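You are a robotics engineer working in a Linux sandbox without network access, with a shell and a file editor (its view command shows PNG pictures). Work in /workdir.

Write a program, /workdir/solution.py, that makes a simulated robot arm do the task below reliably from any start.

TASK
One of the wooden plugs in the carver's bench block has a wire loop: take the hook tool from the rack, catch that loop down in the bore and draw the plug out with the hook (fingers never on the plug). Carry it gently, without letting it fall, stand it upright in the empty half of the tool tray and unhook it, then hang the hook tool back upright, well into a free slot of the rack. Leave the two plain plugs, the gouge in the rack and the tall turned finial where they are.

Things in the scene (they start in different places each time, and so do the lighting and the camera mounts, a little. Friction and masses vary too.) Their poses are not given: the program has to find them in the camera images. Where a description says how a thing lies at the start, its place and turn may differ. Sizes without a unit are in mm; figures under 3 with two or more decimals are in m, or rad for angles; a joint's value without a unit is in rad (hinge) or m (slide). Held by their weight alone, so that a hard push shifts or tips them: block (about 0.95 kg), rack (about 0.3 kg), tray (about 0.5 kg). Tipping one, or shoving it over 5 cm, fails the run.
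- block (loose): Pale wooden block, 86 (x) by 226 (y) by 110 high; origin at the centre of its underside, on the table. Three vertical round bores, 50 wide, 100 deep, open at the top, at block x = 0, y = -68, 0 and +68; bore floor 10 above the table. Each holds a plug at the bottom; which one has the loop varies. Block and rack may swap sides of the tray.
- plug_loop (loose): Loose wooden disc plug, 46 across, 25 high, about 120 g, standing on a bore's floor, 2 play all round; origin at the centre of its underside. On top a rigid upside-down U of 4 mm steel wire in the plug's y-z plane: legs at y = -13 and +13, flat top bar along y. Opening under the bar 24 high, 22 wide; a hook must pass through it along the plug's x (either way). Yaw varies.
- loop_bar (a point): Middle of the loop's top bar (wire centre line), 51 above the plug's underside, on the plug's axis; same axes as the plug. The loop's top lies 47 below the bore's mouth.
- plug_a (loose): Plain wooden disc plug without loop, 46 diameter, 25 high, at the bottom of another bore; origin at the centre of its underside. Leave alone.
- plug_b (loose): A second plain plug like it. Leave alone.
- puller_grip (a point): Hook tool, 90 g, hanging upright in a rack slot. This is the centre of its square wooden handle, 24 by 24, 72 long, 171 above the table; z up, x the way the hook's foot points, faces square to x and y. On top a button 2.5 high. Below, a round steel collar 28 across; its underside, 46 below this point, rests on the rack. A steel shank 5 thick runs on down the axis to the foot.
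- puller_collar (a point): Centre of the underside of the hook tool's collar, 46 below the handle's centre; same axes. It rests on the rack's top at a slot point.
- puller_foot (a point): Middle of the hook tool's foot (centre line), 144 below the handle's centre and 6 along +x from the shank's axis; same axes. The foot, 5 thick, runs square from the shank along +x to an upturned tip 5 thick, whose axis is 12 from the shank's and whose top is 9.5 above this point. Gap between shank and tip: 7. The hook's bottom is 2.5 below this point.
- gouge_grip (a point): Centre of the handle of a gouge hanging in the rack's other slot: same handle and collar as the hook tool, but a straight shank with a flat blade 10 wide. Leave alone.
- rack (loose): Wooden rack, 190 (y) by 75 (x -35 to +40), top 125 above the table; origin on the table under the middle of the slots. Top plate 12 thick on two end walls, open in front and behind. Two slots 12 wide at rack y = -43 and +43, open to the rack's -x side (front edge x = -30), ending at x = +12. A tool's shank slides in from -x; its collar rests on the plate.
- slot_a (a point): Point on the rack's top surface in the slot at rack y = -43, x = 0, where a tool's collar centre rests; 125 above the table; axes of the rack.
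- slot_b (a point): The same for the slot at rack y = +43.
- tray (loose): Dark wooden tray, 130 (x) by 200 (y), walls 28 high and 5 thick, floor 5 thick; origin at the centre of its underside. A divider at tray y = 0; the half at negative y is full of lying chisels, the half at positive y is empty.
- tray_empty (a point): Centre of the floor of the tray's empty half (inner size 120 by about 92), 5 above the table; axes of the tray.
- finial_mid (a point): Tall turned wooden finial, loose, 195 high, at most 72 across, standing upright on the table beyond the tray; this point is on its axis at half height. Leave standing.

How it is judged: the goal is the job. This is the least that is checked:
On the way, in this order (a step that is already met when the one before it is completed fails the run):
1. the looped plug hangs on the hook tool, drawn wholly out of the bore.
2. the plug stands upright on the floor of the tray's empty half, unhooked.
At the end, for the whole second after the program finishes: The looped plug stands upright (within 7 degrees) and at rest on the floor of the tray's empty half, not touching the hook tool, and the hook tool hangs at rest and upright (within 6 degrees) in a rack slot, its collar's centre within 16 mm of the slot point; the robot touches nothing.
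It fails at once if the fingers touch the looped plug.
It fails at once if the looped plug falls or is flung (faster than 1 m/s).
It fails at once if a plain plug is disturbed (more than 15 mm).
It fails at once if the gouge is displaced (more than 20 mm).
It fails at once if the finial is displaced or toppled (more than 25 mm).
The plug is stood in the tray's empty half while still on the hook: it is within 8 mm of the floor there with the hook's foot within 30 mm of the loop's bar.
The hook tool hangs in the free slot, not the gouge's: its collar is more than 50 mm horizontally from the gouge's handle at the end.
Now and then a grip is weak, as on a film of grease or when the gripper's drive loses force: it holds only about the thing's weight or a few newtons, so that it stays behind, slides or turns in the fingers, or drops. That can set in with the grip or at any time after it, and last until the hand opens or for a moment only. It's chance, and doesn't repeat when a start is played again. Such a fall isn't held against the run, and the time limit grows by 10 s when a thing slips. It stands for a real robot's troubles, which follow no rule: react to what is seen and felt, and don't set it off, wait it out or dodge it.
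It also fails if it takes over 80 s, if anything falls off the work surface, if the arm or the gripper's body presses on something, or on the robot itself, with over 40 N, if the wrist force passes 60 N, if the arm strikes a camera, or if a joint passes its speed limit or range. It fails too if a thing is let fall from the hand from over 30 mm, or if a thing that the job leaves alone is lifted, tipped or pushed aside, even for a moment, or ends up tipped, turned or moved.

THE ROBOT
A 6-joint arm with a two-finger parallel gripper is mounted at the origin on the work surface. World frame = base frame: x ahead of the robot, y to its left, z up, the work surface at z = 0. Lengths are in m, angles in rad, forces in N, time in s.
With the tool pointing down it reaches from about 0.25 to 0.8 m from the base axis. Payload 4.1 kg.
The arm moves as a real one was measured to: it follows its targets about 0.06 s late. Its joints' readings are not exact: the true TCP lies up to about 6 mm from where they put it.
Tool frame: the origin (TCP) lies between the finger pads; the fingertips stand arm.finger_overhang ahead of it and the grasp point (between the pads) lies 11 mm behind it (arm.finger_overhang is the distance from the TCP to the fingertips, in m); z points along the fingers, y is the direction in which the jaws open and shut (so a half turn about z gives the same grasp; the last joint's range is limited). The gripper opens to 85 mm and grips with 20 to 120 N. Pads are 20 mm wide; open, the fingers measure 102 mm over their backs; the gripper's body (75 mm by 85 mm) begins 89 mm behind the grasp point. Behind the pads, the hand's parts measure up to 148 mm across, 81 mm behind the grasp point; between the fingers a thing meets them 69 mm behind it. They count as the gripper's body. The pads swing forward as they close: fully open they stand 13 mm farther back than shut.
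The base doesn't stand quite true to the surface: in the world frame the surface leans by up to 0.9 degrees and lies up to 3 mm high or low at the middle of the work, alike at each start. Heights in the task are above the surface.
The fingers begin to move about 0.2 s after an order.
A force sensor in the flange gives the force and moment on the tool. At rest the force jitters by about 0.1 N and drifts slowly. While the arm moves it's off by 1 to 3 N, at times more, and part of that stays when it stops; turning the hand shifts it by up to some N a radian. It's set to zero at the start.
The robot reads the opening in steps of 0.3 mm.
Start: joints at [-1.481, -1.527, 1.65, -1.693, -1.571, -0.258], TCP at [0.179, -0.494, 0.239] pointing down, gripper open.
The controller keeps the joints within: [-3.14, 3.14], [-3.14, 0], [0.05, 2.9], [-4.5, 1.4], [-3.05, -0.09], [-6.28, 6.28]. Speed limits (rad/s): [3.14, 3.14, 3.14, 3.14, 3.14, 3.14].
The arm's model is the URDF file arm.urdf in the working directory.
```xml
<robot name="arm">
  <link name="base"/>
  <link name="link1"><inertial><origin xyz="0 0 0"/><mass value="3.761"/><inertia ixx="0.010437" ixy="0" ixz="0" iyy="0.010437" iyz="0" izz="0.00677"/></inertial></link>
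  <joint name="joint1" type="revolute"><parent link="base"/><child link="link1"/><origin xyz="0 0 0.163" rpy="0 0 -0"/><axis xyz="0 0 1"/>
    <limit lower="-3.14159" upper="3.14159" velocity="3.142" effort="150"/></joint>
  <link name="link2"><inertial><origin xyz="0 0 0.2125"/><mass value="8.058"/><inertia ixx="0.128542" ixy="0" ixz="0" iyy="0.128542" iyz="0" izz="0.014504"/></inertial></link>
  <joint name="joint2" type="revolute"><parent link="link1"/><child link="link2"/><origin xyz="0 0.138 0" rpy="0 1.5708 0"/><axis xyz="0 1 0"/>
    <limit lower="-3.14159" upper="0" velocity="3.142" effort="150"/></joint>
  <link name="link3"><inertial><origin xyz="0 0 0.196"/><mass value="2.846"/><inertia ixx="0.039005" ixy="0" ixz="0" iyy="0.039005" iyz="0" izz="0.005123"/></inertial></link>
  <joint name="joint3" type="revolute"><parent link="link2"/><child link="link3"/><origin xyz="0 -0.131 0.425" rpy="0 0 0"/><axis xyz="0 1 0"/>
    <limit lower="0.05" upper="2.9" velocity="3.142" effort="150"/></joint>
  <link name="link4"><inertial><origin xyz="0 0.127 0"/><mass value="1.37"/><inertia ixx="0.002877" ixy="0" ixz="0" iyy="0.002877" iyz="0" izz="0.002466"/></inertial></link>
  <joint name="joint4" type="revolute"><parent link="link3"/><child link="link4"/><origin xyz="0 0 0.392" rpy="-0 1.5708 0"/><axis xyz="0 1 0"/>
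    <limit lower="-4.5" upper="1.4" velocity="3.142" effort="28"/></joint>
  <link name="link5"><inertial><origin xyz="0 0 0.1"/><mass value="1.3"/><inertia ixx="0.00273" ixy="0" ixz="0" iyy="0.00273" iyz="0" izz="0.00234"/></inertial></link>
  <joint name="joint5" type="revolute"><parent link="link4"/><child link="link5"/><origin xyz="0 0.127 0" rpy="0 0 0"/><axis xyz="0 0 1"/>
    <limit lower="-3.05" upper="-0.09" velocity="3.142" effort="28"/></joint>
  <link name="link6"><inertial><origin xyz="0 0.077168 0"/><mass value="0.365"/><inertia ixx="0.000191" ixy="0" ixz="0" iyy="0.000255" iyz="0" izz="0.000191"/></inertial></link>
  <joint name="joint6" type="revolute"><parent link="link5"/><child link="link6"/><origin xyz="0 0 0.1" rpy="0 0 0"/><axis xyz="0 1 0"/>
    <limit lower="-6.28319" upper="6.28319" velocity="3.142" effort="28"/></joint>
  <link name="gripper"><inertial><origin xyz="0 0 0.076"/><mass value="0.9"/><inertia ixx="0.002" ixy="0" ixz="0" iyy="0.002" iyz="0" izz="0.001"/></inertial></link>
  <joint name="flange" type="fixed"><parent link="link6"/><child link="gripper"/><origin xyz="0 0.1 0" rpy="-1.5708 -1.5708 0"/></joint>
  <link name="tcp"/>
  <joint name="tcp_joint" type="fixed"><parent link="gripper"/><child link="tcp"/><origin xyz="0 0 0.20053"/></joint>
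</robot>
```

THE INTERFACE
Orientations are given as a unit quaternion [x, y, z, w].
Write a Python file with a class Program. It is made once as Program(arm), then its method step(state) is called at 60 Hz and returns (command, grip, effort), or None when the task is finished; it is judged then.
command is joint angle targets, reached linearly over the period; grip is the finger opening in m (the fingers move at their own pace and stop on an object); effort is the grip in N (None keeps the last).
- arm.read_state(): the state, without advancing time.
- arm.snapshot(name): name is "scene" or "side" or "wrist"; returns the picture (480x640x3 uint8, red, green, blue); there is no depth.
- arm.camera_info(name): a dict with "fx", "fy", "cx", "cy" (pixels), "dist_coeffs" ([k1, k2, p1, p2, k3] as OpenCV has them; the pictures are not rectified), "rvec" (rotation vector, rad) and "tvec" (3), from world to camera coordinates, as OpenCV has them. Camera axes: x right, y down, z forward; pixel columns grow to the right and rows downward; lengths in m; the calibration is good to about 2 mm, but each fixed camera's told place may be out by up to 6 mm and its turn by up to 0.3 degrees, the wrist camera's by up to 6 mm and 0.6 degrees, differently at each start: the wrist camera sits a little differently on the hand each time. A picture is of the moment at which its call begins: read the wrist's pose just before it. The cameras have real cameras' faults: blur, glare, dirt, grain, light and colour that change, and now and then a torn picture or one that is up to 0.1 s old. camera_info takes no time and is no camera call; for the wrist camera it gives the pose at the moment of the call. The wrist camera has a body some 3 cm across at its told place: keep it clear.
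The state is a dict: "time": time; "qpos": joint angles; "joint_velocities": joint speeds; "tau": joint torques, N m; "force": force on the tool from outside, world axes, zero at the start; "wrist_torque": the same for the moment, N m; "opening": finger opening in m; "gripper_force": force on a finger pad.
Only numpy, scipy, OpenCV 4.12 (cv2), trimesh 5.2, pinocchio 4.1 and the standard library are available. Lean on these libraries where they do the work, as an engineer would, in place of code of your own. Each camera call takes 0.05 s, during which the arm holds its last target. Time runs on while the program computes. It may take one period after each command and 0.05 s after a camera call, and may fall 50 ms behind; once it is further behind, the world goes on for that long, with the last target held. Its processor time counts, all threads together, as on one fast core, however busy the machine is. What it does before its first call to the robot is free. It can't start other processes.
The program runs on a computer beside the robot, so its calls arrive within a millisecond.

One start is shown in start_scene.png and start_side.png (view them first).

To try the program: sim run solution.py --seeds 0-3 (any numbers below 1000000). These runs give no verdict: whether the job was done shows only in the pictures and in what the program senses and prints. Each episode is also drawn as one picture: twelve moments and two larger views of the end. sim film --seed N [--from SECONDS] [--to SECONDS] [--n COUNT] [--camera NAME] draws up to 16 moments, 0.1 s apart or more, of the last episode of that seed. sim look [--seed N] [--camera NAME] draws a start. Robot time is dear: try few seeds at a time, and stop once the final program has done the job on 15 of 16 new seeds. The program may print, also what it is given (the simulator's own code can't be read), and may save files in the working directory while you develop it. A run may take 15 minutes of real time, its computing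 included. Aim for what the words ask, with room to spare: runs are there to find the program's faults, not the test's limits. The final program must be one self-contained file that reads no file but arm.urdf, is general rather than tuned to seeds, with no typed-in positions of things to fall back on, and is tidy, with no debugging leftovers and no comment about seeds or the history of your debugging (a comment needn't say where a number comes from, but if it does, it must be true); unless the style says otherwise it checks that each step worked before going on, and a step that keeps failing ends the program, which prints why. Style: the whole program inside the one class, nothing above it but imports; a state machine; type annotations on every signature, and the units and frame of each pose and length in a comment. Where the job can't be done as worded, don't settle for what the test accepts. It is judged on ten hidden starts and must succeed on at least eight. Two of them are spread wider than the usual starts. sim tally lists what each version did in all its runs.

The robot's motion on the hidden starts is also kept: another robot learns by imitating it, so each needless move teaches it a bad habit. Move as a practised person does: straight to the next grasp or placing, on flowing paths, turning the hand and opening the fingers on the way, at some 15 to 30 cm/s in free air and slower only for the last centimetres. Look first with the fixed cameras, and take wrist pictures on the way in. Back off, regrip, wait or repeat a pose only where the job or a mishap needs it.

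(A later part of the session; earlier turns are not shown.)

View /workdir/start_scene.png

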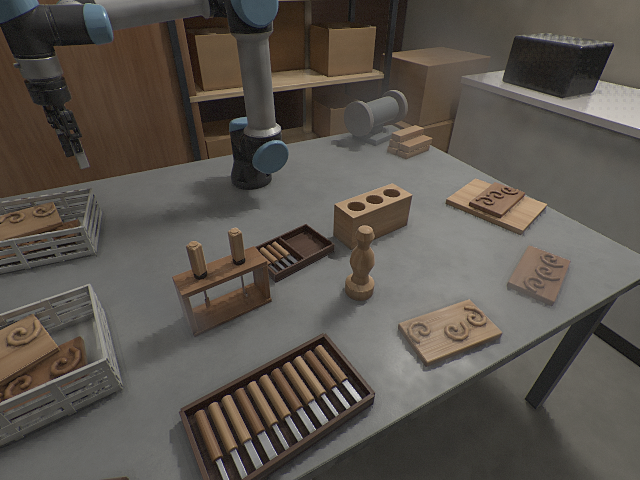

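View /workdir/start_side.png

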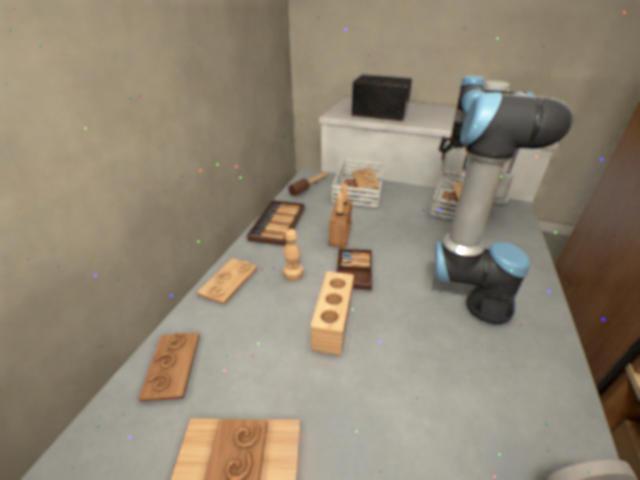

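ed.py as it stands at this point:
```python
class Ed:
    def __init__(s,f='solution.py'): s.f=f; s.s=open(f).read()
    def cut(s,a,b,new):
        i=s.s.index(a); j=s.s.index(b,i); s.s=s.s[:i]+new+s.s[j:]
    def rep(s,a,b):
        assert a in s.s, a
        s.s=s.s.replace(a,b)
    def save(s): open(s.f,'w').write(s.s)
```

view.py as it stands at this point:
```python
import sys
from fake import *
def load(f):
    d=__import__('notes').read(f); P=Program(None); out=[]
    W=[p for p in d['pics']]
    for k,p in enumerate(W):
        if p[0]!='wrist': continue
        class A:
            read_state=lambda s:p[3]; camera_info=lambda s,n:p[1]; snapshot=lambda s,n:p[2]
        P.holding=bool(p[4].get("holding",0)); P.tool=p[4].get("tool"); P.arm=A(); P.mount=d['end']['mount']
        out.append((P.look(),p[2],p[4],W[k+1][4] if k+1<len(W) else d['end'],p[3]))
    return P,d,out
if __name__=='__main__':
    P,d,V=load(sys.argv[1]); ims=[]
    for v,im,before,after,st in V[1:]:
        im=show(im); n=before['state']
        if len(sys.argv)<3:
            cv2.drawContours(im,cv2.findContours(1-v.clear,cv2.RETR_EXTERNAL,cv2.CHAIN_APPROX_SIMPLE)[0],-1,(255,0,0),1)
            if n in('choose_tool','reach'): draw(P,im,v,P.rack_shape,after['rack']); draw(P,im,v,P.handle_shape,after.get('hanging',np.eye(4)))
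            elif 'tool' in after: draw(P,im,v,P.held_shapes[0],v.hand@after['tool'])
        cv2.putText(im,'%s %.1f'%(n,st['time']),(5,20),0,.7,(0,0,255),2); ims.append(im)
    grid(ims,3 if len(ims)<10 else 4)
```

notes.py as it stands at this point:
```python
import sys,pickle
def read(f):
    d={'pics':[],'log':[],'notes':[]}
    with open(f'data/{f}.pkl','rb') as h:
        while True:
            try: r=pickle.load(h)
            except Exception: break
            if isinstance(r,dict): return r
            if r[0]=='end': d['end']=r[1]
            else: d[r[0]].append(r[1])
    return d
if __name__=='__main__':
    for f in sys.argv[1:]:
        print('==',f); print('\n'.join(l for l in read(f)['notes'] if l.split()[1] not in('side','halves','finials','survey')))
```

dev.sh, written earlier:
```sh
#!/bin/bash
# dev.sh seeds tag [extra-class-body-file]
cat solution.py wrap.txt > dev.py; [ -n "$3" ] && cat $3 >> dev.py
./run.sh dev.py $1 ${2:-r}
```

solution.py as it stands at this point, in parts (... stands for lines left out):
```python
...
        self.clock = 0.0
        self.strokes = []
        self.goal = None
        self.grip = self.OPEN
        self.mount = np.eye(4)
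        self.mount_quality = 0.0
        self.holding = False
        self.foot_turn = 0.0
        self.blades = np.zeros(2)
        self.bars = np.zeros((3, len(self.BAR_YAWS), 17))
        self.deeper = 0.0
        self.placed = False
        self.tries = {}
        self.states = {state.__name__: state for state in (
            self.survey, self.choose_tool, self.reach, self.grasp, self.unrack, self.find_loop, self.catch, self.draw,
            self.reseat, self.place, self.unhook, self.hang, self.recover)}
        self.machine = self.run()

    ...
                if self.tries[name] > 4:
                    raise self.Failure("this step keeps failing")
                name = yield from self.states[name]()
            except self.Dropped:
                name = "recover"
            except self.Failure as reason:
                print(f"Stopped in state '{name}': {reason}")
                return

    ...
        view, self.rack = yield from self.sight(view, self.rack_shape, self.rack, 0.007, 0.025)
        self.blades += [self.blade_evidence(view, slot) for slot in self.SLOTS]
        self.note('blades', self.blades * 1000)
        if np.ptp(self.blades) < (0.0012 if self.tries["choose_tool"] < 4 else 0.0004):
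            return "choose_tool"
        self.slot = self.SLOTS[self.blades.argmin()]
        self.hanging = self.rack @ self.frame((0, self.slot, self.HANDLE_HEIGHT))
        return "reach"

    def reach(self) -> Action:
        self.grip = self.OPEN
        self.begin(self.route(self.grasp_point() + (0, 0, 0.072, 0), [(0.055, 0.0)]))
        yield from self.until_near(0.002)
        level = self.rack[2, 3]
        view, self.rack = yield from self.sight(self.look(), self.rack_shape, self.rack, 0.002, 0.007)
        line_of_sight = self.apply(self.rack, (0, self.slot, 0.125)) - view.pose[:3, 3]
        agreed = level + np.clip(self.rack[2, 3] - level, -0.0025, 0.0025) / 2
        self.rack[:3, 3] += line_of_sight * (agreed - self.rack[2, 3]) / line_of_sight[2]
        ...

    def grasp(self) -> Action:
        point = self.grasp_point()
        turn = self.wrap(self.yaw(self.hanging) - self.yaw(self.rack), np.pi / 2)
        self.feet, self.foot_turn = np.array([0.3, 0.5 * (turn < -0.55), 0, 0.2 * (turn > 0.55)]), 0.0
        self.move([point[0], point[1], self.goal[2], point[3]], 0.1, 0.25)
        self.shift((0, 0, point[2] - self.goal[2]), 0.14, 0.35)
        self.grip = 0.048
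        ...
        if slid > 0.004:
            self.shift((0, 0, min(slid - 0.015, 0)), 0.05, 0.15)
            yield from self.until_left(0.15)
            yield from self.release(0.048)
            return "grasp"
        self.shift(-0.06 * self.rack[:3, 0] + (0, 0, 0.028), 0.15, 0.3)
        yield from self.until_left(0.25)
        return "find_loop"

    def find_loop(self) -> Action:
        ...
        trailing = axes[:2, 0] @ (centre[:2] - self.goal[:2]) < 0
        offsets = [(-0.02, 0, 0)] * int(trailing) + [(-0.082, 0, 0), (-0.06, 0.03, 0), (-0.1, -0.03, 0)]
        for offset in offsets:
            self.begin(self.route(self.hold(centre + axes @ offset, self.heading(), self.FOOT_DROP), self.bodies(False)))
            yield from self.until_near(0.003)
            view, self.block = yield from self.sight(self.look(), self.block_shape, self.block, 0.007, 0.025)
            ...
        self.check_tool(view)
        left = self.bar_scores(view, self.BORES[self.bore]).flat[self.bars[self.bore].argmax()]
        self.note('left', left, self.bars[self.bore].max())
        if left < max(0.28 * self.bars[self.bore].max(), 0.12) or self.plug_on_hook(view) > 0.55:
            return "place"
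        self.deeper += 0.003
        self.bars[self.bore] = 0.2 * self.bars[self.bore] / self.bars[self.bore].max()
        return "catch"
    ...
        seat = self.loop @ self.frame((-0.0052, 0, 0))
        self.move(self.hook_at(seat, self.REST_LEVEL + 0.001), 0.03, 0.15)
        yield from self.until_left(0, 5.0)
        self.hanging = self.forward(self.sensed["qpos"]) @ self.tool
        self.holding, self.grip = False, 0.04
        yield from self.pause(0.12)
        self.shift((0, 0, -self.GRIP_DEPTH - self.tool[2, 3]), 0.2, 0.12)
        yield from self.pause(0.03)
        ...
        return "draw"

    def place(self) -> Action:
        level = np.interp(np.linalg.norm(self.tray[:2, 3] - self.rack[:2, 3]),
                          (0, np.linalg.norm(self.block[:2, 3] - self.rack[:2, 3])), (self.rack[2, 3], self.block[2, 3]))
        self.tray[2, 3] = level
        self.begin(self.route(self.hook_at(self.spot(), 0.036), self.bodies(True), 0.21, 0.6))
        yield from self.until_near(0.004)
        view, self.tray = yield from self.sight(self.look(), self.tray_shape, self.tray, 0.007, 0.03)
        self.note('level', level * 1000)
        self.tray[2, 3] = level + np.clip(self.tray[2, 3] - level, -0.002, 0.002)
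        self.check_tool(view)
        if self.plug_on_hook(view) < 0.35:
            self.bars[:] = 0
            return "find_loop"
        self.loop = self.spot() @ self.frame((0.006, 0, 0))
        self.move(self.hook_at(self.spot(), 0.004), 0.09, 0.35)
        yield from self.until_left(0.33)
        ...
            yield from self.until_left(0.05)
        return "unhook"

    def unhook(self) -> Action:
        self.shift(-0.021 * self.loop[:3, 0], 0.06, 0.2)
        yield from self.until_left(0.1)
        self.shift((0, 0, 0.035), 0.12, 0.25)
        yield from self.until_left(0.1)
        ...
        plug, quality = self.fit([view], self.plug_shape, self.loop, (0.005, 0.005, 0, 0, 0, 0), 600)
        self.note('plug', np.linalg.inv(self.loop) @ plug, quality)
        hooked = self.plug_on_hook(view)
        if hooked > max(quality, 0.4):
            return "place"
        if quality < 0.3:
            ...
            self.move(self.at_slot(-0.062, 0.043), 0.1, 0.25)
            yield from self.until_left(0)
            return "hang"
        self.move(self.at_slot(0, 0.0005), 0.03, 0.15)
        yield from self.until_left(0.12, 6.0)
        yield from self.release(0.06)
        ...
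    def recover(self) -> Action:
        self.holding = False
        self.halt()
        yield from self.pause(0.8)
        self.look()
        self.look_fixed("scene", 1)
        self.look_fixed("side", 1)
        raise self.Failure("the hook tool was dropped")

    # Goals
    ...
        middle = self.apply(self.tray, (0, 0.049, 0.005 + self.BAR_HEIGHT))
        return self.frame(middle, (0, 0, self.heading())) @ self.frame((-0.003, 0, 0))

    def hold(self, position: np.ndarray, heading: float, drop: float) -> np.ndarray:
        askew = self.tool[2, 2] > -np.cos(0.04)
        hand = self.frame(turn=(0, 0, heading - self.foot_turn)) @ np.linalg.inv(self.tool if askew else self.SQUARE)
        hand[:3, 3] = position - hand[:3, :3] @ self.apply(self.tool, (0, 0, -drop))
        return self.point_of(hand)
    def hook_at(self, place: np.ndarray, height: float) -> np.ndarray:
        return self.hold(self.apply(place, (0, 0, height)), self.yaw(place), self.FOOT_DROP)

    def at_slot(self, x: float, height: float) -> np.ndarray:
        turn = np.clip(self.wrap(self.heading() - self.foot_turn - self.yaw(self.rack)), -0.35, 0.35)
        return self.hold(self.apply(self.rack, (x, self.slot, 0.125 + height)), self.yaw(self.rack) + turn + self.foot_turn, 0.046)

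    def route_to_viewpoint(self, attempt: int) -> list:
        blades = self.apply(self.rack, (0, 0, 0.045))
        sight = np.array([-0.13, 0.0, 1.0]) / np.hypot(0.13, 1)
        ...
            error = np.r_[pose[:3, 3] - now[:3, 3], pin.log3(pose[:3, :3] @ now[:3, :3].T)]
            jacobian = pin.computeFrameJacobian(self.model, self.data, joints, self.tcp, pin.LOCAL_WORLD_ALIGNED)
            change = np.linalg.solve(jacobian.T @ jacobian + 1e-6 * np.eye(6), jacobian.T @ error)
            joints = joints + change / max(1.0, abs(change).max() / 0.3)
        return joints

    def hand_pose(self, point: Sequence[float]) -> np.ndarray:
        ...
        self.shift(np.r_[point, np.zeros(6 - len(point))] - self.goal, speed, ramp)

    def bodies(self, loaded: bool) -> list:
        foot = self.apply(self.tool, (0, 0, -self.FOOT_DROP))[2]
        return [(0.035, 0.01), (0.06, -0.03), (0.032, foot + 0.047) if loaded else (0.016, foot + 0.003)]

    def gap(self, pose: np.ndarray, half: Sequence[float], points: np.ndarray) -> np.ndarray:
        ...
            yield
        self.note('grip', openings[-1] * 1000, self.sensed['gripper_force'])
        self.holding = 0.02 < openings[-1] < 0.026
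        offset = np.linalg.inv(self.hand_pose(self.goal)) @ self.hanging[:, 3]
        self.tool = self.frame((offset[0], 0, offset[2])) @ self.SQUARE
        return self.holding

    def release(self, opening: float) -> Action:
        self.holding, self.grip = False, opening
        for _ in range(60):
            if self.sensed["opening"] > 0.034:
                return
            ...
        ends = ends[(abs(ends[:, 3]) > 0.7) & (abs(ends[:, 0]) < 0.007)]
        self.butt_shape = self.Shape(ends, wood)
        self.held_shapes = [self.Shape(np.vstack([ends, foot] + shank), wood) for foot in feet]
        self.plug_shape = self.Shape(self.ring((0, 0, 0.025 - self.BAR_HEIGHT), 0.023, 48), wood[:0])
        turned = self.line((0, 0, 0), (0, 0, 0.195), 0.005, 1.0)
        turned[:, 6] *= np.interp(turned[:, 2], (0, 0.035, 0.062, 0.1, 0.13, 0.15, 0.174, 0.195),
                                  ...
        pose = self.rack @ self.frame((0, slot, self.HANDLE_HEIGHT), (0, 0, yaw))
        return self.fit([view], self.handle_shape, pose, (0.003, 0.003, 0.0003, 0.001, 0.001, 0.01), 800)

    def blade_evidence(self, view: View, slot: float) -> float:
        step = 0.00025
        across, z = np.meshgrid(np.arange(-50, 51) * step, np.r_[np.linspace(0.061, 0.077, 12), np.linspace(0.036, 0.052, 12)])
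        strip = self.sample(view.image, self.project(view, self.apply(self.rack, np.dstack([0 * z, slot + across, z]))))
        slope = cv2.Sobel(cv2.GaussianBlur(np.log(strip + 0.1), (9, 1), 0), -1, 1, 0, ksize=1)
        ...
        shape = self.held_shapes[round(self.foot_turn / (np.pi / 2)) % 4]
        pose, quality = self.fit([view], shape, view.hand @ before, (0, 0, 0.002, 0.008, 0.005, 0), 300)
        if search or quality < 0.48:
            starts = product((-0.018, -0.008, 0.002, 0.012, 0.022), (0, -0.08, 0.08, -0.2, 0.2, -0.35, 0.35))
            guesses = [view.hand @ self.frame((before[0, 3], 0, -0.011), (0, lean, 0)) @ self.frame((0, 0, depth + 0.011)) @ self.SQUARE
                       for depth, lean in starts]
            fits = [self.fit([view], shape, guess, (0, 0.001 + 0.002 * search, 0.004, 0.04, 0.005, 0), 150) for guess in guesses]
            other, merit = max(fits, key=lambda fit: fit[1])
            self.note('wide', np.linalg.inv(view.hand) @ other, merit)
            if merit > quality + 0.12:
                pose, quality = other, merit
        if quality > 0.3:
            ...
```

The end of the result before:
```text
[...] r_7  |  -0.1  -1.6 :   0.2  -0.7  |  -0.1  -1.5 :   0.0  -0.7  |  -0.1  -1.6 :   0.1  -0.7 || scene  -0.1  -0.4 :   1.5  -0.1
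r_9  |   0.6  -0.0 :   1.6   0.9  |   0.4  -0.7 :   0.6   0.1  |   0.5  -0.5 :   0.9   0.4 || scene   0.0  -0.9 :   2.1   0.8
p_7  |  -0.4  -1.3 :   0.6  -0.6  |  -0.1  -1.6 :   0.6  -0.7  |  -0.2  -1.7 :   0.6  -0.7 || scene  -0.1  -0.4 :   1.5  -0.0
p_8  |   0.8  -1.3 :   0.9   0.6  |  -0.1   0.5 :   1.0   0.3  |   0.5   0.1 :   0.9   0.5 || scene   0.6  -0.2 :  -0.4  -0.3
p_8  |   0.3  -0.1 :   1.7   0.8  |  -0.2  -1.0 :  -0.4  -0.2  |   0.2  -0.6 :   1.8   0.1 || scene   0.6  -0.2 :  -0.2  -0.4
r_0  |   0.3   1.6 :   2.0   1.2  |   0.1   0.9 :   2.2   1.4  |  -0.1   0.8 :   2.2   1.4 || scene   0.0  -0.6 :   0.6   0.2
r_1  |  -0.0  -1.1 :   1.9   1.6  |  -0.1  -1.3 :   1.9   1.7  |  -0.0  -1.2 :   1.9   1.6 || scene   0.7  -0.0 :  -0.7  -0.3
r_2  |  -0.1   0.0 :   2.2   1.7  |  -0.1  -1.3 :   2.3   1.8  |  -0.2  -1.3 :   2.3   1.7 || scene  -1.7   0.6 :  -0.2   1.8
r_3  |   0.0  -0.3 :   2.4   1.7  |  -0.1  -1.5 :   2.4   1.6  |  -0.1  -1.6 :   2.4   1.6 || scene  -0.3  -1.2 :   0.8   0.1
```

```bash
cd /workdir; python3 - <<'E'
from ed import Ed
e=Ed()
e.rep("np.linspace(0.036, 0.052, 12)","np.linspace(0.038, 0.054, 12)")
e.rep("(0.0012 if self.tries","(0.0015 if self.tries")
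e.rep("self.at_slot(0, 0.0005)","self.at_slot(0, 0.0015)")
e.cut("        if self.plug_on_hook(view) < 0.35:","        self.loop = self.spot()","")
e.cut("        yield from self.pause(0.8)","        raise self.Failure(\"the hook tool was dropped","""        self.grip = self.OPEN
        self.move(np.r_[self.goal[:2], 0.33, self.goal[3]], 0.2, 0.3)
        yield from self.until_left(-0.6)
        self.look()
        self.look_fixed("scene", 2)
        self.look_fixed("side", 1)
""")
e.save()
E
cat > inj.sh <<'E'
#!/bin/bash
# inj.sh seed tag state delay duration [opening]
cat > x_$2.txt <<F
    t0=None
    def tamper(s,st,r):
        if s.cur=='$3' and s.t0 is None: s.t0=st['time']
        if s.t0 is not None and 0<=st['time']-s.t0-$4<$5 and r[1]<0.01: return r[0],${6:-0.028},r[2]
        return r
F
./dev.sh $1 $2 x_$2.txt
E
chmod +x inj.sh; ./inj.sh 5 da find_loop 0.9 0.5; ./inj.sh 1 db find_loop 1.7 0.5; ./inj.sh 9 dc draw 0.9 0.5; ./inj.sh 7 dd place 0.9 0.5
cat > a.py <<'E'
from view import *
ims=[]
for f in ['da_5','db_1','dc_9','dd_7']:
    d=__import__('notes').read(f); print(d['notes'][-4:]); ims+=[show(d['pics'][k][2]) for k in (-4,-3,-1)]
grid(ims,3)
E
python3 a.py
```

View /workdir/pics/z.png

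```text
seed 5: ran (9.82 s, 0.38 s of it while the program computed)
  peaks (forces smoothed over 0.04 s; joint_speed as a share of its limit): {'wrist_N': 9.03, 'joint_speed': 0.58}
  printed:
    Stopped in state 'recover': the hook tool was dropped
seed 5 drawn, picture: /workdir/pics/film_29_5.png
1 run
seed 1: ran (10.44 s, 0.38 s of it while the program computed)
  peaks (forces smoothed over 0.04 s; joint_speed as a share of its limit): {'wrist_N': 9.08, 'joint_speed': 0.63}
  printed:
    Stopped in state 'recover': the hook tool was dropped
seed 1 drawn, picture: /workdir/pics/film_30_1.png
1 run
seed 9: ran (15.69 s, 0.36 s of it while the program computed)
  peaks (forces smoothed over 0.04 s; joint_speed as a share of its limit): {'wrist_N': 3.6, 'joint_speed': 0.47}
  printed:
    Stopped in state 'recover': the hook tool was dropped
seed 9 drawn, picture: /workdir/pics/film_31_9.png
1 run
seed 7: ran (18.18 s, 0.38 s of it while the program computed)
  peaks (forces smoothed over 0.04 s; joint_speed as a share of its limit): {'wrist_N': 7.93, 'joint_speed': 0.63}
  printed:
    Stopped in state 'recover': the hook tool was dropped
seed 7 drawn, picture: /workdir/pics/film_32_7.png
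1 run
['4.87 slide -0.07 (0.58 0.55 0.55)', '5.42 find_loop', '7.12 recover', '8.32 END']
['4.69 slide 0.15 (0.47 0.46 0.19)', '5.24 find_loop', '7.74 recover', '8.94 END']
['11.34 draw', '12.14 tool [0.4, -0.0, -21.5, -179.4, -0.2, -90.0] [-1.19, 0.59, 122.45] 0.61', '13.04 recover', '14.19 END']
['13.77 left -0.10 0.73', '13.77 place', '15.47 recover', '16.68 END']
```

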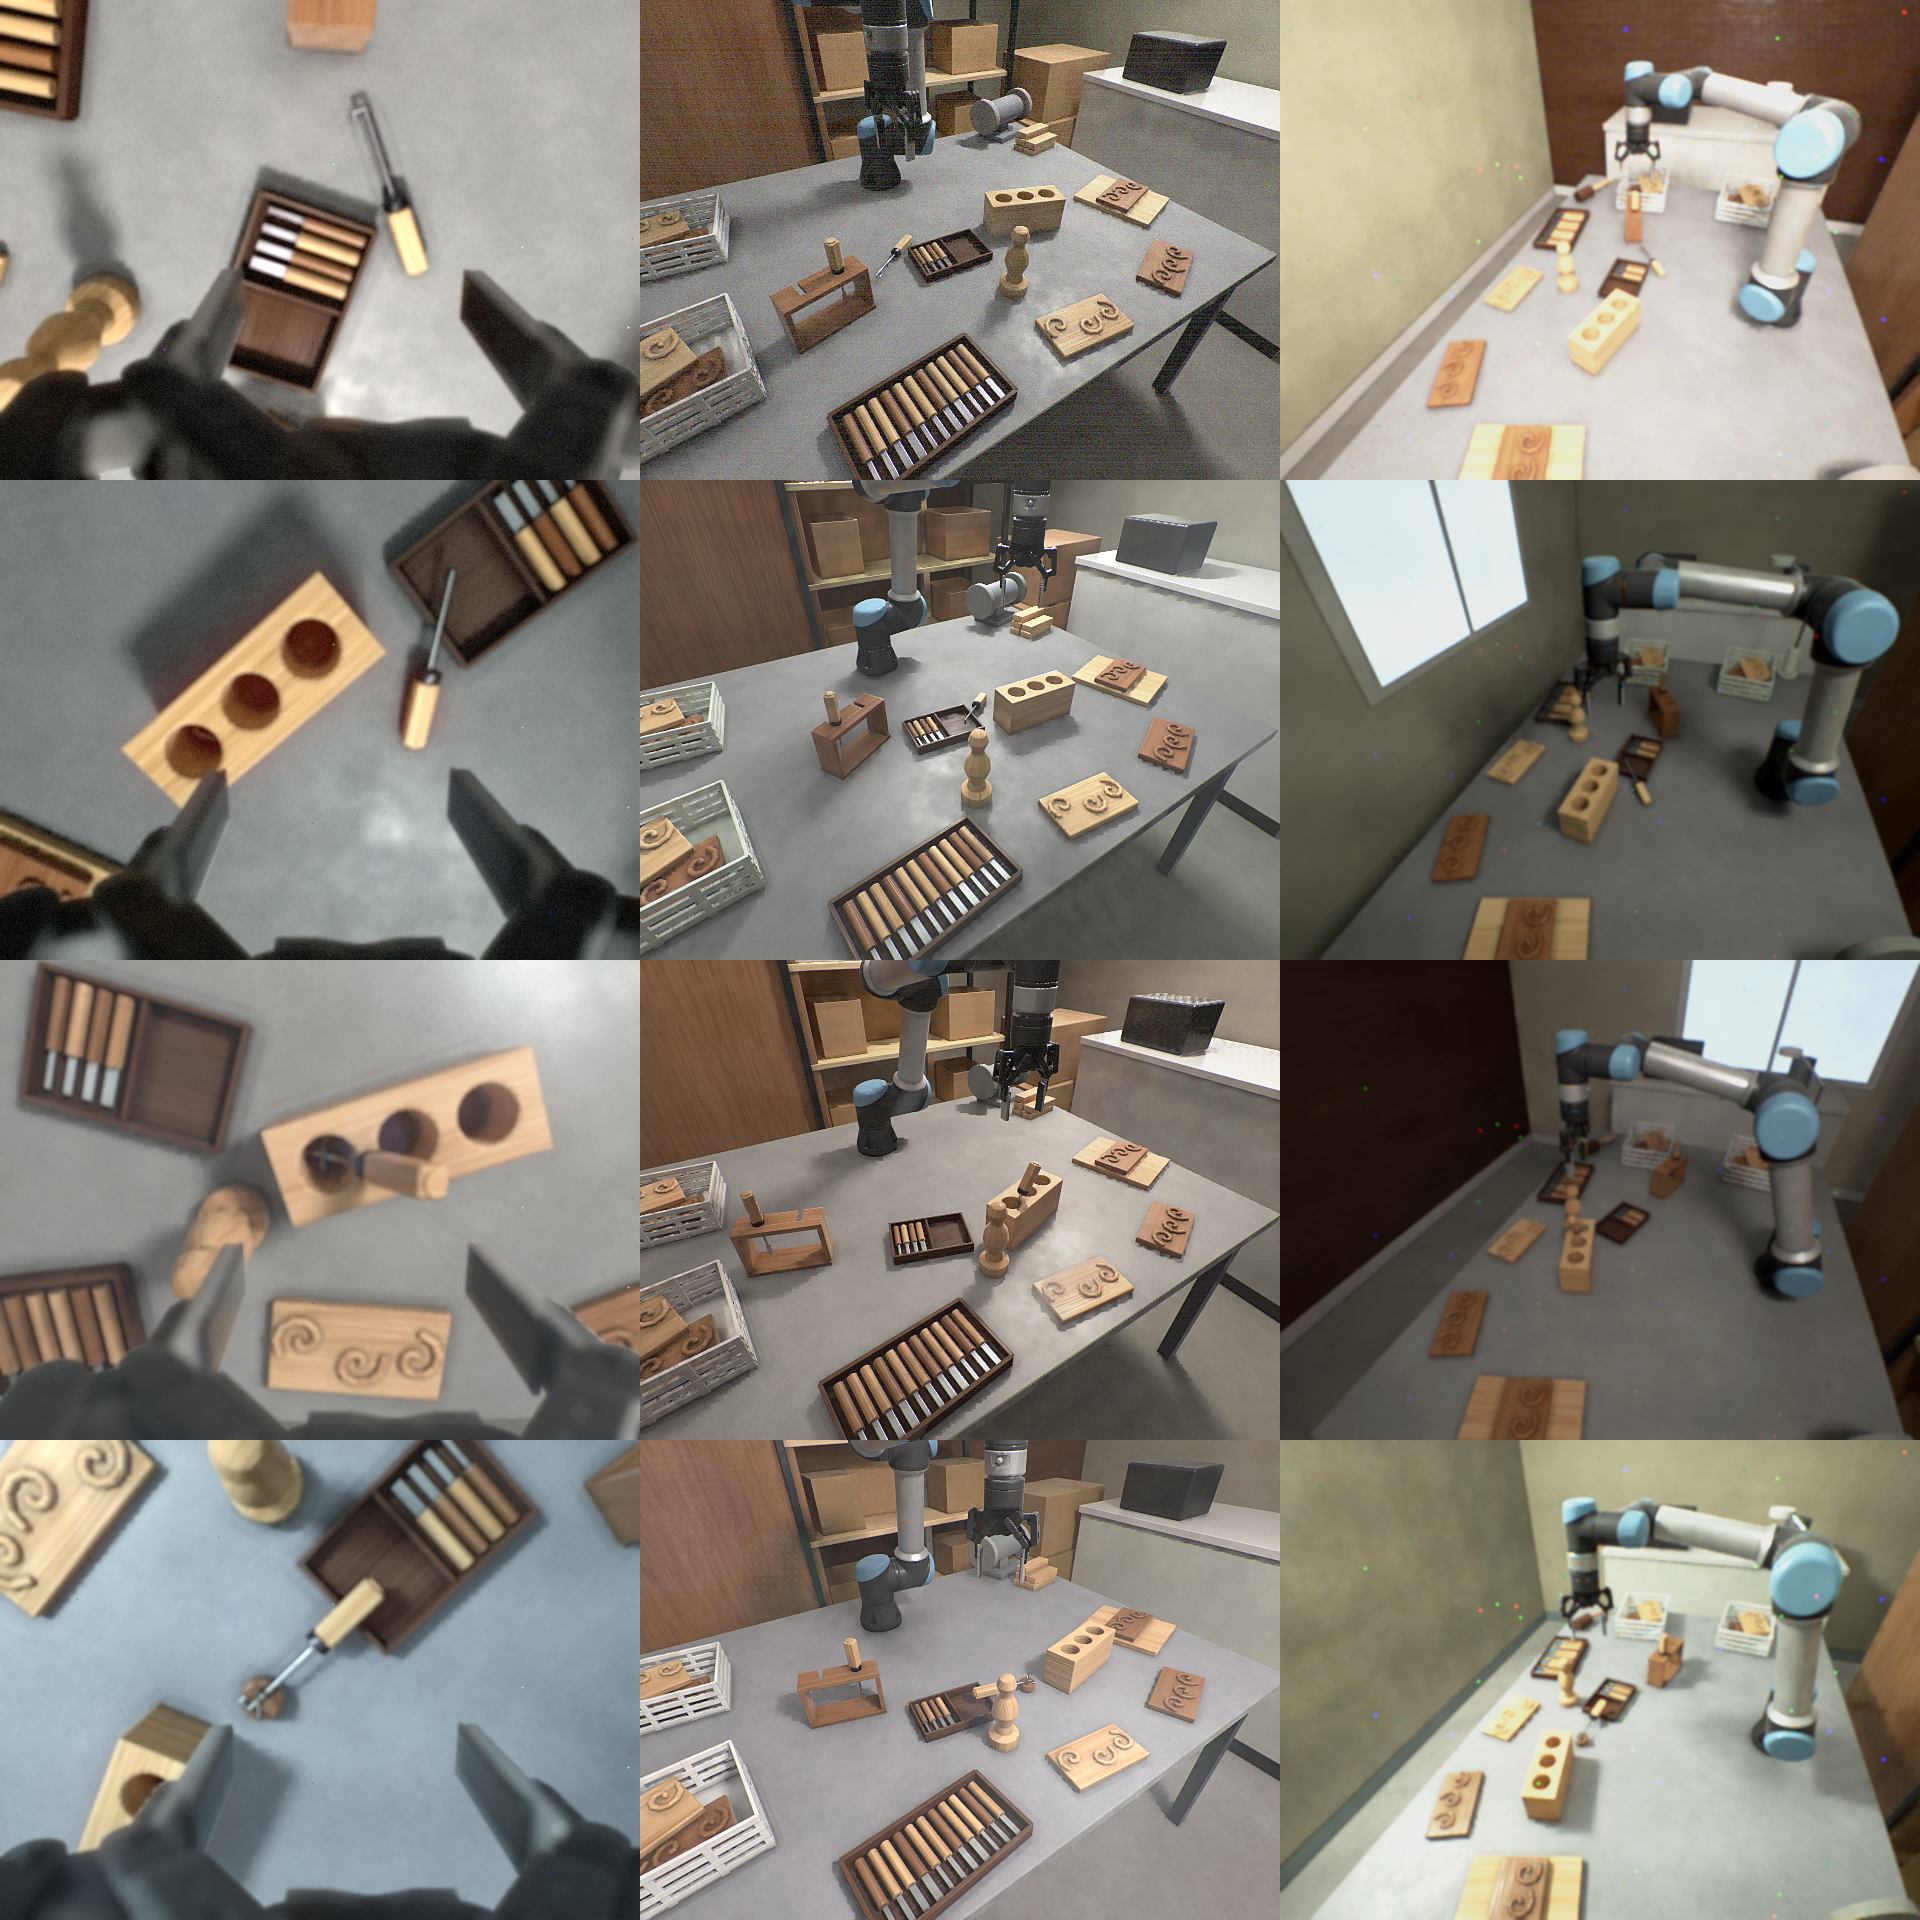

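```bash
cd /workdir; python3 - <<'E'
from ed import Ed
e=Ed()
e.rep("self.hang, self.recover)","self.hang, self.recover, self.pick_up)")
e.rep("        self.placed = False\n","        self.placed = False\n        self.loaded = False\n        self.bore = None\n")
# foot prior from the believed heading
e.cut("        turn = self.wrap(self.yaw(self.hanging) - self.yaw(self.rack), np.pi / 2)\n        self.feet","        self.move([point[0]","")
e.rep("""        self.hanging = self.rack @ self.frame((0, self.slot, self.HANDLE_HEIGHT))
        return "reach\"""","""        self.hanging = self.rack @ self.frame((0, self.slot, self.HANDLE_HEIGHT))
        self.foot_direction = self.rack[:3, 0]
        return "reach\"""")
e.cut("        offset = np.linalg.inv(self.hand_pose(self.goal)) @ self.hanging[:, 3]","    def release",'''        hand = self.hand_pose(self.goal)
        (x, _, z), axis = (np.linalg.inv(hand) @ self.hanging)[:3, 3], hand[:3, :3].T @ self.hanging[:3, 2]
        self.tool = self.frame((x, 0, z), (0, np.arctan2(-axis[0], -axis[2]), 0)) @ self.SQUARE
        sides = np.array([(1, 0, 0), (0, 1, 0), (-1, 0, 0), (0, -1, 0)]) @ (hand @ self.tool)[:3, :3].T @ self.foot_direction
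        self.feet, self.foot_turn = sides + (0, 0.35, 0, 0), sides.argmax() * np.pi / 2
        return self.holding

''')
e.rep("""        self.holding, self.grip = False, opening
""","""        self.let_go(opening)
""")
e.rep("""        self.hanging = self.forward(self.sensed["qpos"]) @ self.tool
        self.holding, self.grip = False, 0.04
""","""        self.let_go(0.04)
""")
e.rep("    def release(",'''    def let_go(self, opening: float) -> None:
        self.hanging = self.forward(self.sensed["qpos"]) @ self.tool
        self.foot_direction = self.hanging[:3, :3] @ (np.cos(self.foot_turn), np.sin(self.foot_turn), 0)
        self.holding, self.grip = False, opening

    def release(''')
e.rep("""            yield from self.release(0.048)
            return "grasp"
""","""            yield from self.release(0.048)
            self.hanging[2, 3] = self.apply(self.rack, (0, self.slot, self.HANDLE_HEIGHT))[2]
            return "grasp"
""")
e.rep("""        yield from self.until_left(0.25)
        return "find_loop\"""","""        yield from self.until_left(0.25)
        return "hang" if self.placed else "find_loop\"""")
e.rep("self.route(self.hold(centre + axes @ offset, self.heading(), self.FOOT_DROP), self.bodies(False))","self.route(self.within_reach(self.hold(centre + axes @ offset, self.heading(), self.FOOT_DROP)), self.bodies(False))")
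e.rep("""self.plug_on_hook(view) > 0.55:
            return""","""self.plug_on_hook(view) > 0.55:
            self.loaded = True
            return""")
e.rep("""    def unhook(self) -> Action:
""","""    def unhook(self) -> Action:
        self.loaded, self.placed = False, True
""")
e.cut("        if hooked > max(quality, 0.4):","    # Goals",'''        if hooked > max(quality + 0.05, 0.4):
            self.loaded, self.placed = True, False
            return "place"
        if quality < 0.3:
            self.placed, self.bars[:] = False, 0
            return "find_loop"
        return "hang"

    def hang(self) -> Action:
        heading = self.hanging_heading()
        self.begin(self.route(self.at_slot(-0.062, 0.043, heading), self.bodies(False)))
        yield from self.until_near(0.002)
        view = self.look()
        self.check_tool(view)
        rack, quality = self.fit([view], self.rack_shape, self.rack, (0.002, 0.002, 0, 0, 0, 0.01), 400)
        self.note('rack', np.linalg.inv(self.rack) @ rack, quality)
        if (self.tries["hang"] > 1 or self.askew()) and quality > 0.4:
            self.rack = rack
        self.move(self.at_slot(-0.062, 0.043, heading), 0.08, 0.15)
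        yield from self.until_left(0.15)
        self.move(self.at_slot(0, 0.008, heading), 0.1, 0.3)
        if (yield from self.until_left(0.22, 6.0)):
            self.move(self.at_slot(-0.062, 0.043, heading), 0.1, 0.25)
            yield from self.until_left(0)
            return "hang"
        self.move(self.at_slot(0, 0.0015, heading), 0.03, 0.15)
        yield from self.until_left(0.12, 6.0)
        yield from self.release(0.06)
        self.shift(-0.072 * self.hand_pose(self.goal)[:3, 2], 0.2, 0.3)
        if self.askew() or not self.placed:
            yield from self.until_left(0.2)
            self.hanging = self.rack @ self.frame((0, self.slot, self.HANDLE_HEIGHT))
            return "reach"
        yield from self.until_left(-0.03)
        self.hanging, quality = self.fit_hanging(self.look(), self.slot)
        self.note('hanging', np.linalg.inv(self.rack) @ self.hanging, quality)
        return "done" if quality > 0.28 else "reach"

    def recover(self) -> Action:
        if self.loaded:
            raise self.Failure("the hook tool fell together with the plug")
        foot = self.apply(self.hanging, (0, 0, -self.FOOT_DROP))
        self.grip = self.OPEN
        self.shift((0, 0, 0.32 - self.goal[2]), 0.2, 0.3)
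        yield from self.until_left(0.2)
        views = []
        for ahead in (-0.04, -0.2, 0.1):
            for aside in (-0.07, 0.07):
                spot = foot[:2] + self.frame(turn=(0, 0, self.goal[3]))[:2, :2] @ (ahead, aside * (1 if ahead != -0.2 else -1))
                self.move(self.within_reach(np.r_[spot, 0.32, self.goal[3], 0, 0]), 0.25, 0.35)
                yield from self.until_left(-0.15)
                views.append(self.look())
            pose, quality = self.locate_tool(views[-2:], foot)
            self.note('found', pose, quality)
            if quality > 0.42:
                self.hanging = pose
                return "pick_up"
        raise self.Failure("the dropped hook tool cannot be found")

    def pick_up(self) -> Action:
        upright = self.hanging[2, 2] > 0.7
        grasp, approach = self.rescue_grasp(upright)
        self.grip = 0.05
        self.begin(self.route(self.point_of(self.frame(0.07 * approach) @ grasp), [(0.08, 0.04)]))
        yield from self.until_left(0.1)
        self.move(self.point_of(grasp), 0.05, 0.25)
        if (yield from self.until_left(0.15, 6.0)):
            self.shift(0.002 * approach, 0.05, 0.1)
        if not (yield from self.close()):
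            self.grip = 0.05
            yield from self.pause(0.4)
            self.shift(0.07 * approach, 0.1, 0.25)
            yield from self.until_left(0)
            return "recover"
        foot = self.apply(self.hanging, (0, 0, -self.FOOT_DROP))
        if not upright:
            self.shift((0, 0, 0.34 - self.goal[2]), 0.15, 0.4)
            yield from self.until_left(0.3)
            point = self.at_slot(-0.062, 0.043, self.hanging_heading())
            self.move(np.r_[point[:2], 0.34, point[3:]], 0.2, 0.5)
            yield from self.until_left(0.1)
            self.check_tool(self.look(), search=True)
            return "hang"
        self.check_tool(self.look(), search=True)
        if self.gap(self.block, (0.043, 0.113), foot[:2]) > 0:
            return "unrack"
        self.move(self.hook_at(self.loop @ self.frame((-0.008, 0, 0)), self.PASS_LEVEL), 0.06, 0.3)
        yield from self.until_left(0, 6.0)
        return "draw"

''')
e.rep("""        return "grasp" if quality > 0.25 else "reach\"""","""        if quality < 0.25:
            return "recover" if "grasp" in self.tries else "reach"
        return "done" if self.placed else "grasp\"""")
e.rep("""            except self.Dropped:
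""","""            except self.Dropped:
                self.let_go(self.OPEN)
                self.halt()
""")
e.cut("    def hold(self","        hand = self.frame(turn=(0, 0, heading",'''    def askew(self) -> bool:
        return bool(self.tool[2, 2] > -np.cos(0.04))

    def table_level(self, position: np.ndarray) -> float:
        span = self.block[:3, 3] - self.rack[:3, 3]
        return self.rack[2, 3] + span[2] * (position[:2] - self.rack[:2, 3]) @ span[:2] / (span[:2] @ span[:2])

    @staticmethod
    def within_reach(point: np.ndarray) -> np.ndarray:
        farthest = np.hypot(np.sqrt(0.79 ** 2 - (point[2] + 0.137) ** 2) + 0.1, 0.134)
        radius = np.linalg.norm(point[:2])
        return np.r_[point[:2] * np.clip(radius, 0.3, farthest) / radius, point[2:]]

    def hold(self, position: np.ndarray, heading: float, drop: float) -> np.ndarray:
''')
e.rep("self.tool if askew else","self.tool if self.askew() else")
e.cut("        level = np.interp(np.linalg","        self.tray[2, 3] = level\n","        level = self.table_level(self.tray[:3, 3])\n")
e.cut("    def at_slot","    def route_to_viewpoint",'''    def at_slot(self, x: float, height: float, heading: float) -> np.ndarray:
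        return self.hold(self.apply(self.rack, (x, self.slot, 0.125 + height)), heading, 0.046)

    def hanging_heading(self) -> float:
        square = self.yaw(self.rack) + self.foot_turn
        if self.tool[2, 2] < -0.95:
            return square + np.clip(self.wrap(self.heading() - square), -0.35, 0.35)
        leaning_in = square + np.sign(self.tool[0, 2]) * np.pi / 2
        return min(leaning_in + np.radians([0, -30, 30, -60, 60, 180, 150, -150]), key=lambda heading: 0.1 * abs(heading - leaning_in) + sum(
            self.awkwardness(self.hand_pose(self.at_slot(x, height, heading))) for x, height in ((-0.062, 0.043), (-0.062, 0.17))))

    def rescue_grasp(self, upright: bool) -> tuple:
        options = []
        for quarter, lean, along in product(range(4), np.radians([0] if upright else [-35, -45, -60, -75, -90]), (-0.005, -0.018, 0.012)):
            hand = self.hanging @ self.frame((0, 0, along), (0, 0, quarter * np.pi / 2)) @ self.SQUARE @ self.frame(turn=(0, -lean, 0))
            hand = hand @ self.frame((0, 0, 0.011))
            lowest = self.apply(hand, list(product((-0.01, 0.01), (-0.03, 0.03), (0.008,))))[:, 2].min()
            hand[2, 3] += max(self.table_level(hand[:3, 3]) + 0.002 - lowest, 0)
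            if hand[2, 2] < -0.55:
                turn = abs(self.point_of(hand)[3] - self.goal[3])
                options.append((self.awkwardness(hand) + abs(lean) + 5 * abs(along + 0.005) + 0.2 * turn, hand))
        if not options:
            raise self.Failure("the dropped hook tool lies where it cannot be gripped")
        hand = min(options, key=lambda option: option[0])[1]
        return hand, -hand[:3, 2] if upright else np.array([0, 0, 1.0])

    def awkwardness(self, hand: np.ndarray) -> float:
        joints = self.solve(hand, self.joints, 40)
        margin = np.minimum(joints - self.model.lowerPositionLimit, self.model.upperPositionLimit - joints).min()
        strained = margin < 0.3 or not np.allclose(self.forward(joints), hand, atol=1e-3)
        points = self.apply(hand, [(x * a, y * b, z) for a, b in product((-1, 1), repeat=2) for x, y, z in (
            (0.01, 0.03, 0.005), (0.015, 0.05, -0.05), (0.02, 0.07, -0.09), (0.04, 0.04, -0.1), (0.04, 0.04, -0.2))] + [(0.09, -0.01, -0.17)])
        intrusion = np.maximum(self.floor(points[:, :2], [(-0.004, -0.012)]) - points[:, 2], 0)
        return 10 * strained + 30 * intrusion.sum()

''')
e.rep("""        foot = self.apply(self.tool, (0, 0, -self.FOOT_DROP))[2]
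        return [(0.035""","""        foot = self.FOOT_DROP + np.linalg.inv(self.tool)[2, 3]
        return [(0.035""")
e.cut("            starts = product((-0.018","            fits = [self.fit([view], shape, guess",'''            pads = self.frame((0, 0, -0.011))
            guesses = [view.hand @ pads @ self.frame(turn=(0, lean, 0)) @ np.linalg.inv(pads) @ before @ self.frame((0, 0, -slide))
                       for slide, lean in product((0, 0.01, 0.02, 0.03, 0.04), (0, -0.08, 0.08, -0.2, 0.2, -0.35, 0.35))]
''')
e.rep("            if merit > quality + 0.12:","            if merit > quality + (0 if search else 0.12):")
e.rep("        self.plug_shape =","""        whole = [self.line((*p, -0.035), (*p, top), 0.003, r) for p in corners] + [np.vstack(crown)[::3], np.vstack(collar[:4])]
        whole += [self.line((0, 0, -0.046), (0, 0, -0.037), 0.002, 0.0135), self.line((0, 0, -0.052), (0, 0, -0.143), 0.004, 0.0025)]
        self.tool_shapes = [self.Shape(np.vstack(whole + foot), wood) for foot in ([], *([f] for f in feet))]
        self.plug_shape =""")
e.rep("    def blade_evidence",'''    def locate_tool(self, views: Sequence[View], foot: np.ndarray) -> tuple:
        guesses = [guess for view in views for guess in self.lying_guesses(view, foot)]
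        slide = self.apply(np.linalg.inv(self.rack), foot)[0]
        if self.gap(self.rack, (0.04, 0.095), foot[:2]) < 0.03:
            guesses += [self.rack @ self.frame((x, self.slot, self.HANDLE_HEIGHT), (0, 0, self.yaw(self.hanging) - self.yaw(self.rack)))
                        for x in (0, -0.012, -0.024)]
        if self.bore is not None and self.gap(self.block, (0.043, 0.113), foot[:2]) < 0.03:
            mouth = self.apply(self.block, (0, self.BORES[self.bore], 0.11))
            for bearing, lean in product(np.radians(np.arange(0, 360, 24)), (0.1, 0.28, 0.46)):
                outward = np.array([np.cos(bearing), np.sin(bearing), 0])
                rim = self.frame(mouth + 0.021 * outward, lean * np.cross((0, 0, 1), outward))
                guesses.append(rim @ self.frame((0, 0, self.FOOT_DROP - 0.072 / np.cos(lean)), (0, 0, self.yaw(self.hanging))))
        fits = [self.fit(views, self.tool_shapes[0], guess, (0.006, 0.006, 0.005, 0.08, 0.08, 0.05), 2500) for guess in guesses]
        best = sorted(fits, key=lambda fit: -fit[1])[:3]
        self.note('guesses', [f[1] for f in fits])
        fits = [self.fit(views, self.tool_shapes[0], pose @ self.frame(turn=(0, 0, roll)), (0.003, 0.003, 0.003, 0.03, 0.03, 0.1), 1000)
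                for pose, _ in best for roll in np.radians([0, -22, 22, 45])]
        pose, quality = max(fits, key=lambda fit: fit[1])
        if pose[2, 2] < 0.7:
            feet = [self.fit(views, shape, pose, (0.0005, 0.0005, 0.0005, 0.005, 0.005, 0), 0)[1] for shape in self.tool_shapes[1:]]
            self.note('feet', feet)
            self.foot_direction = (pose @ self.frame(turn=(0, 0, np.argmax(feet) * np.pi / 2)))[:3, 0]
        return pose, quality

    def lying_guesses(self, view: View, centre: np.ndarray) -> list:
        cell, level = 0.0025, self.table_level(centre) + 0.02
        x, y = np.meshgrid(*(c + np.arange(-120, 121) * cell for c in centre[:2]))
        pixels = self.project(view, np.dstack([x, y, np.full_like(x, level)]))
        colour = self.sample(view.image, pixels)
        seen = (self.sample(view.clear, pixels) > 0) & ((pixels > 0) & (pixels < (639, 479))).all(2)
        pale, bright = (colour[..., 1] - colour[..., 2]) * seen, colour.mean(2)
        u, v = np.meshgrid(*[np.arange(-20, 21) * cell] * 2)
        bearings = np.radians(np.arange(0, 360, 10))
        scores = []
        for bearing in bearings:
            local = (u + 1j * v) * np.exp(-1j * bearing)

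            def mean(image: np.ndarray, along: tuple, across: tuple) -> np.ndarray:
                patch = (local.real > along[0]) & (local.real < along[1]) & (local.imag > across[0]) & (local.imag < across[1])
                return cv2.filter2D(image, -1, patch / patch.sum())
            flanks = np.maximum(mean(pale, (-0.03, 0.03), (0.016, 0.026)), mean(pale, (-0.03, 0.03), (-0.026, -0.016)))
            collar = mean(bright, (-0.034, -0.02), (-0.009, 0.009)) - mean(bright, (-0.046, -0.038), (-0.009, 0.009))
            scores.append(np.maximum(mean(pale, (-0.032, 0.032), (-0.01, 0.01)) - flanks, 0) * collar)
        scores = np.array(scores)
        guesses = []
        for _ in range(5):
            k, row, column = np.unravel_index(scores.argmax(), scores.shape)
            guesses.append(self.frame((x[row, column], y[row, column], level), (0, 0, bearings[k])) @ self.frame(turn=(0, np.pi / 2, 0)))
            scores[np.cos(bearings - bearings[k]) > 0, max(row - 6, 0):row + 7, max(column - 6, 0):column + 7] = 0
        return guesses

    def blade_evidence''')
e.rep("        slide = self.apply(np.linalg.inv(self.rack), foot)[0]\n","")
e.rep("""            joints = joints + change / max(1.0, abs(change).max() / 0.3)
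""","""            joints = np.clip(joints + change / max(1.0, abs(change).max() / 0.3),
                             self.model.lowerPositionLimit + 0.06, self.model.upperPositionLimit - 0.06)
""")
e.save()
E
./inj.sh 5 da find_loop 0.9 0.3; python3 notes.py da_5 | tail -n +14 | cut -c1-200
```

```text
seed 5: stopped at 26.03 s: the arm or the gripper's body pressed on something with over 40 N (arm wrist1 on gouge_c1) (26.03 s, 4.66 s of it while the program computed)
  peaks (forces smoothed over 0.04 s; joint_speed as a share of its limit): {'wrist_N': 19.62, 'joint_speed': 0.64}
  printed:
seed 5 drawn, picture: /workdir/pics/film_33_5.png
1 run
4.39 unrack
4.39 grip [0.4, -0.0, -18.0, 180.0, 0.0, -90.0] 0.51
4.84 slide -0.11 (0.45 0.45 0.45)
5.39 find_loop
6.89 recover
9.19 guesses (0.41 0.23 0.29 0.31 0.25 0.26 0.45 0.39 0.47 0.27)
9.19 feet (0.56 0.56 0.56 0.56)
9.19 found [785.9, -150.8, 8.6, -91.2, 56.0, 4.6] 0.57
9.19 pick_up
15.16 grip 0.00 0.00
16.51 recover
19.61 guesses (0.29 0.22 0.22 0.30 0.30 0.29 0.24 0.21 0.26 0.26)
19.61 feet (0.31 0.31 0.31 0.31)
19.61 found [585.3, -446.8, 16.3, 85.3, 41.6, 139.9] 0.33
22.99 guesses (0.14 0.18 0.26 0.30 0.37 0.23 0.28 0.24 0.49 0.16)
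22.99 feet (0.52 0.52 0.52 0.52)
22.99 found [862.1, -262.2, 13.9, -46.1, 87.2, 134.6] 0.53
22.99 pick_up
```

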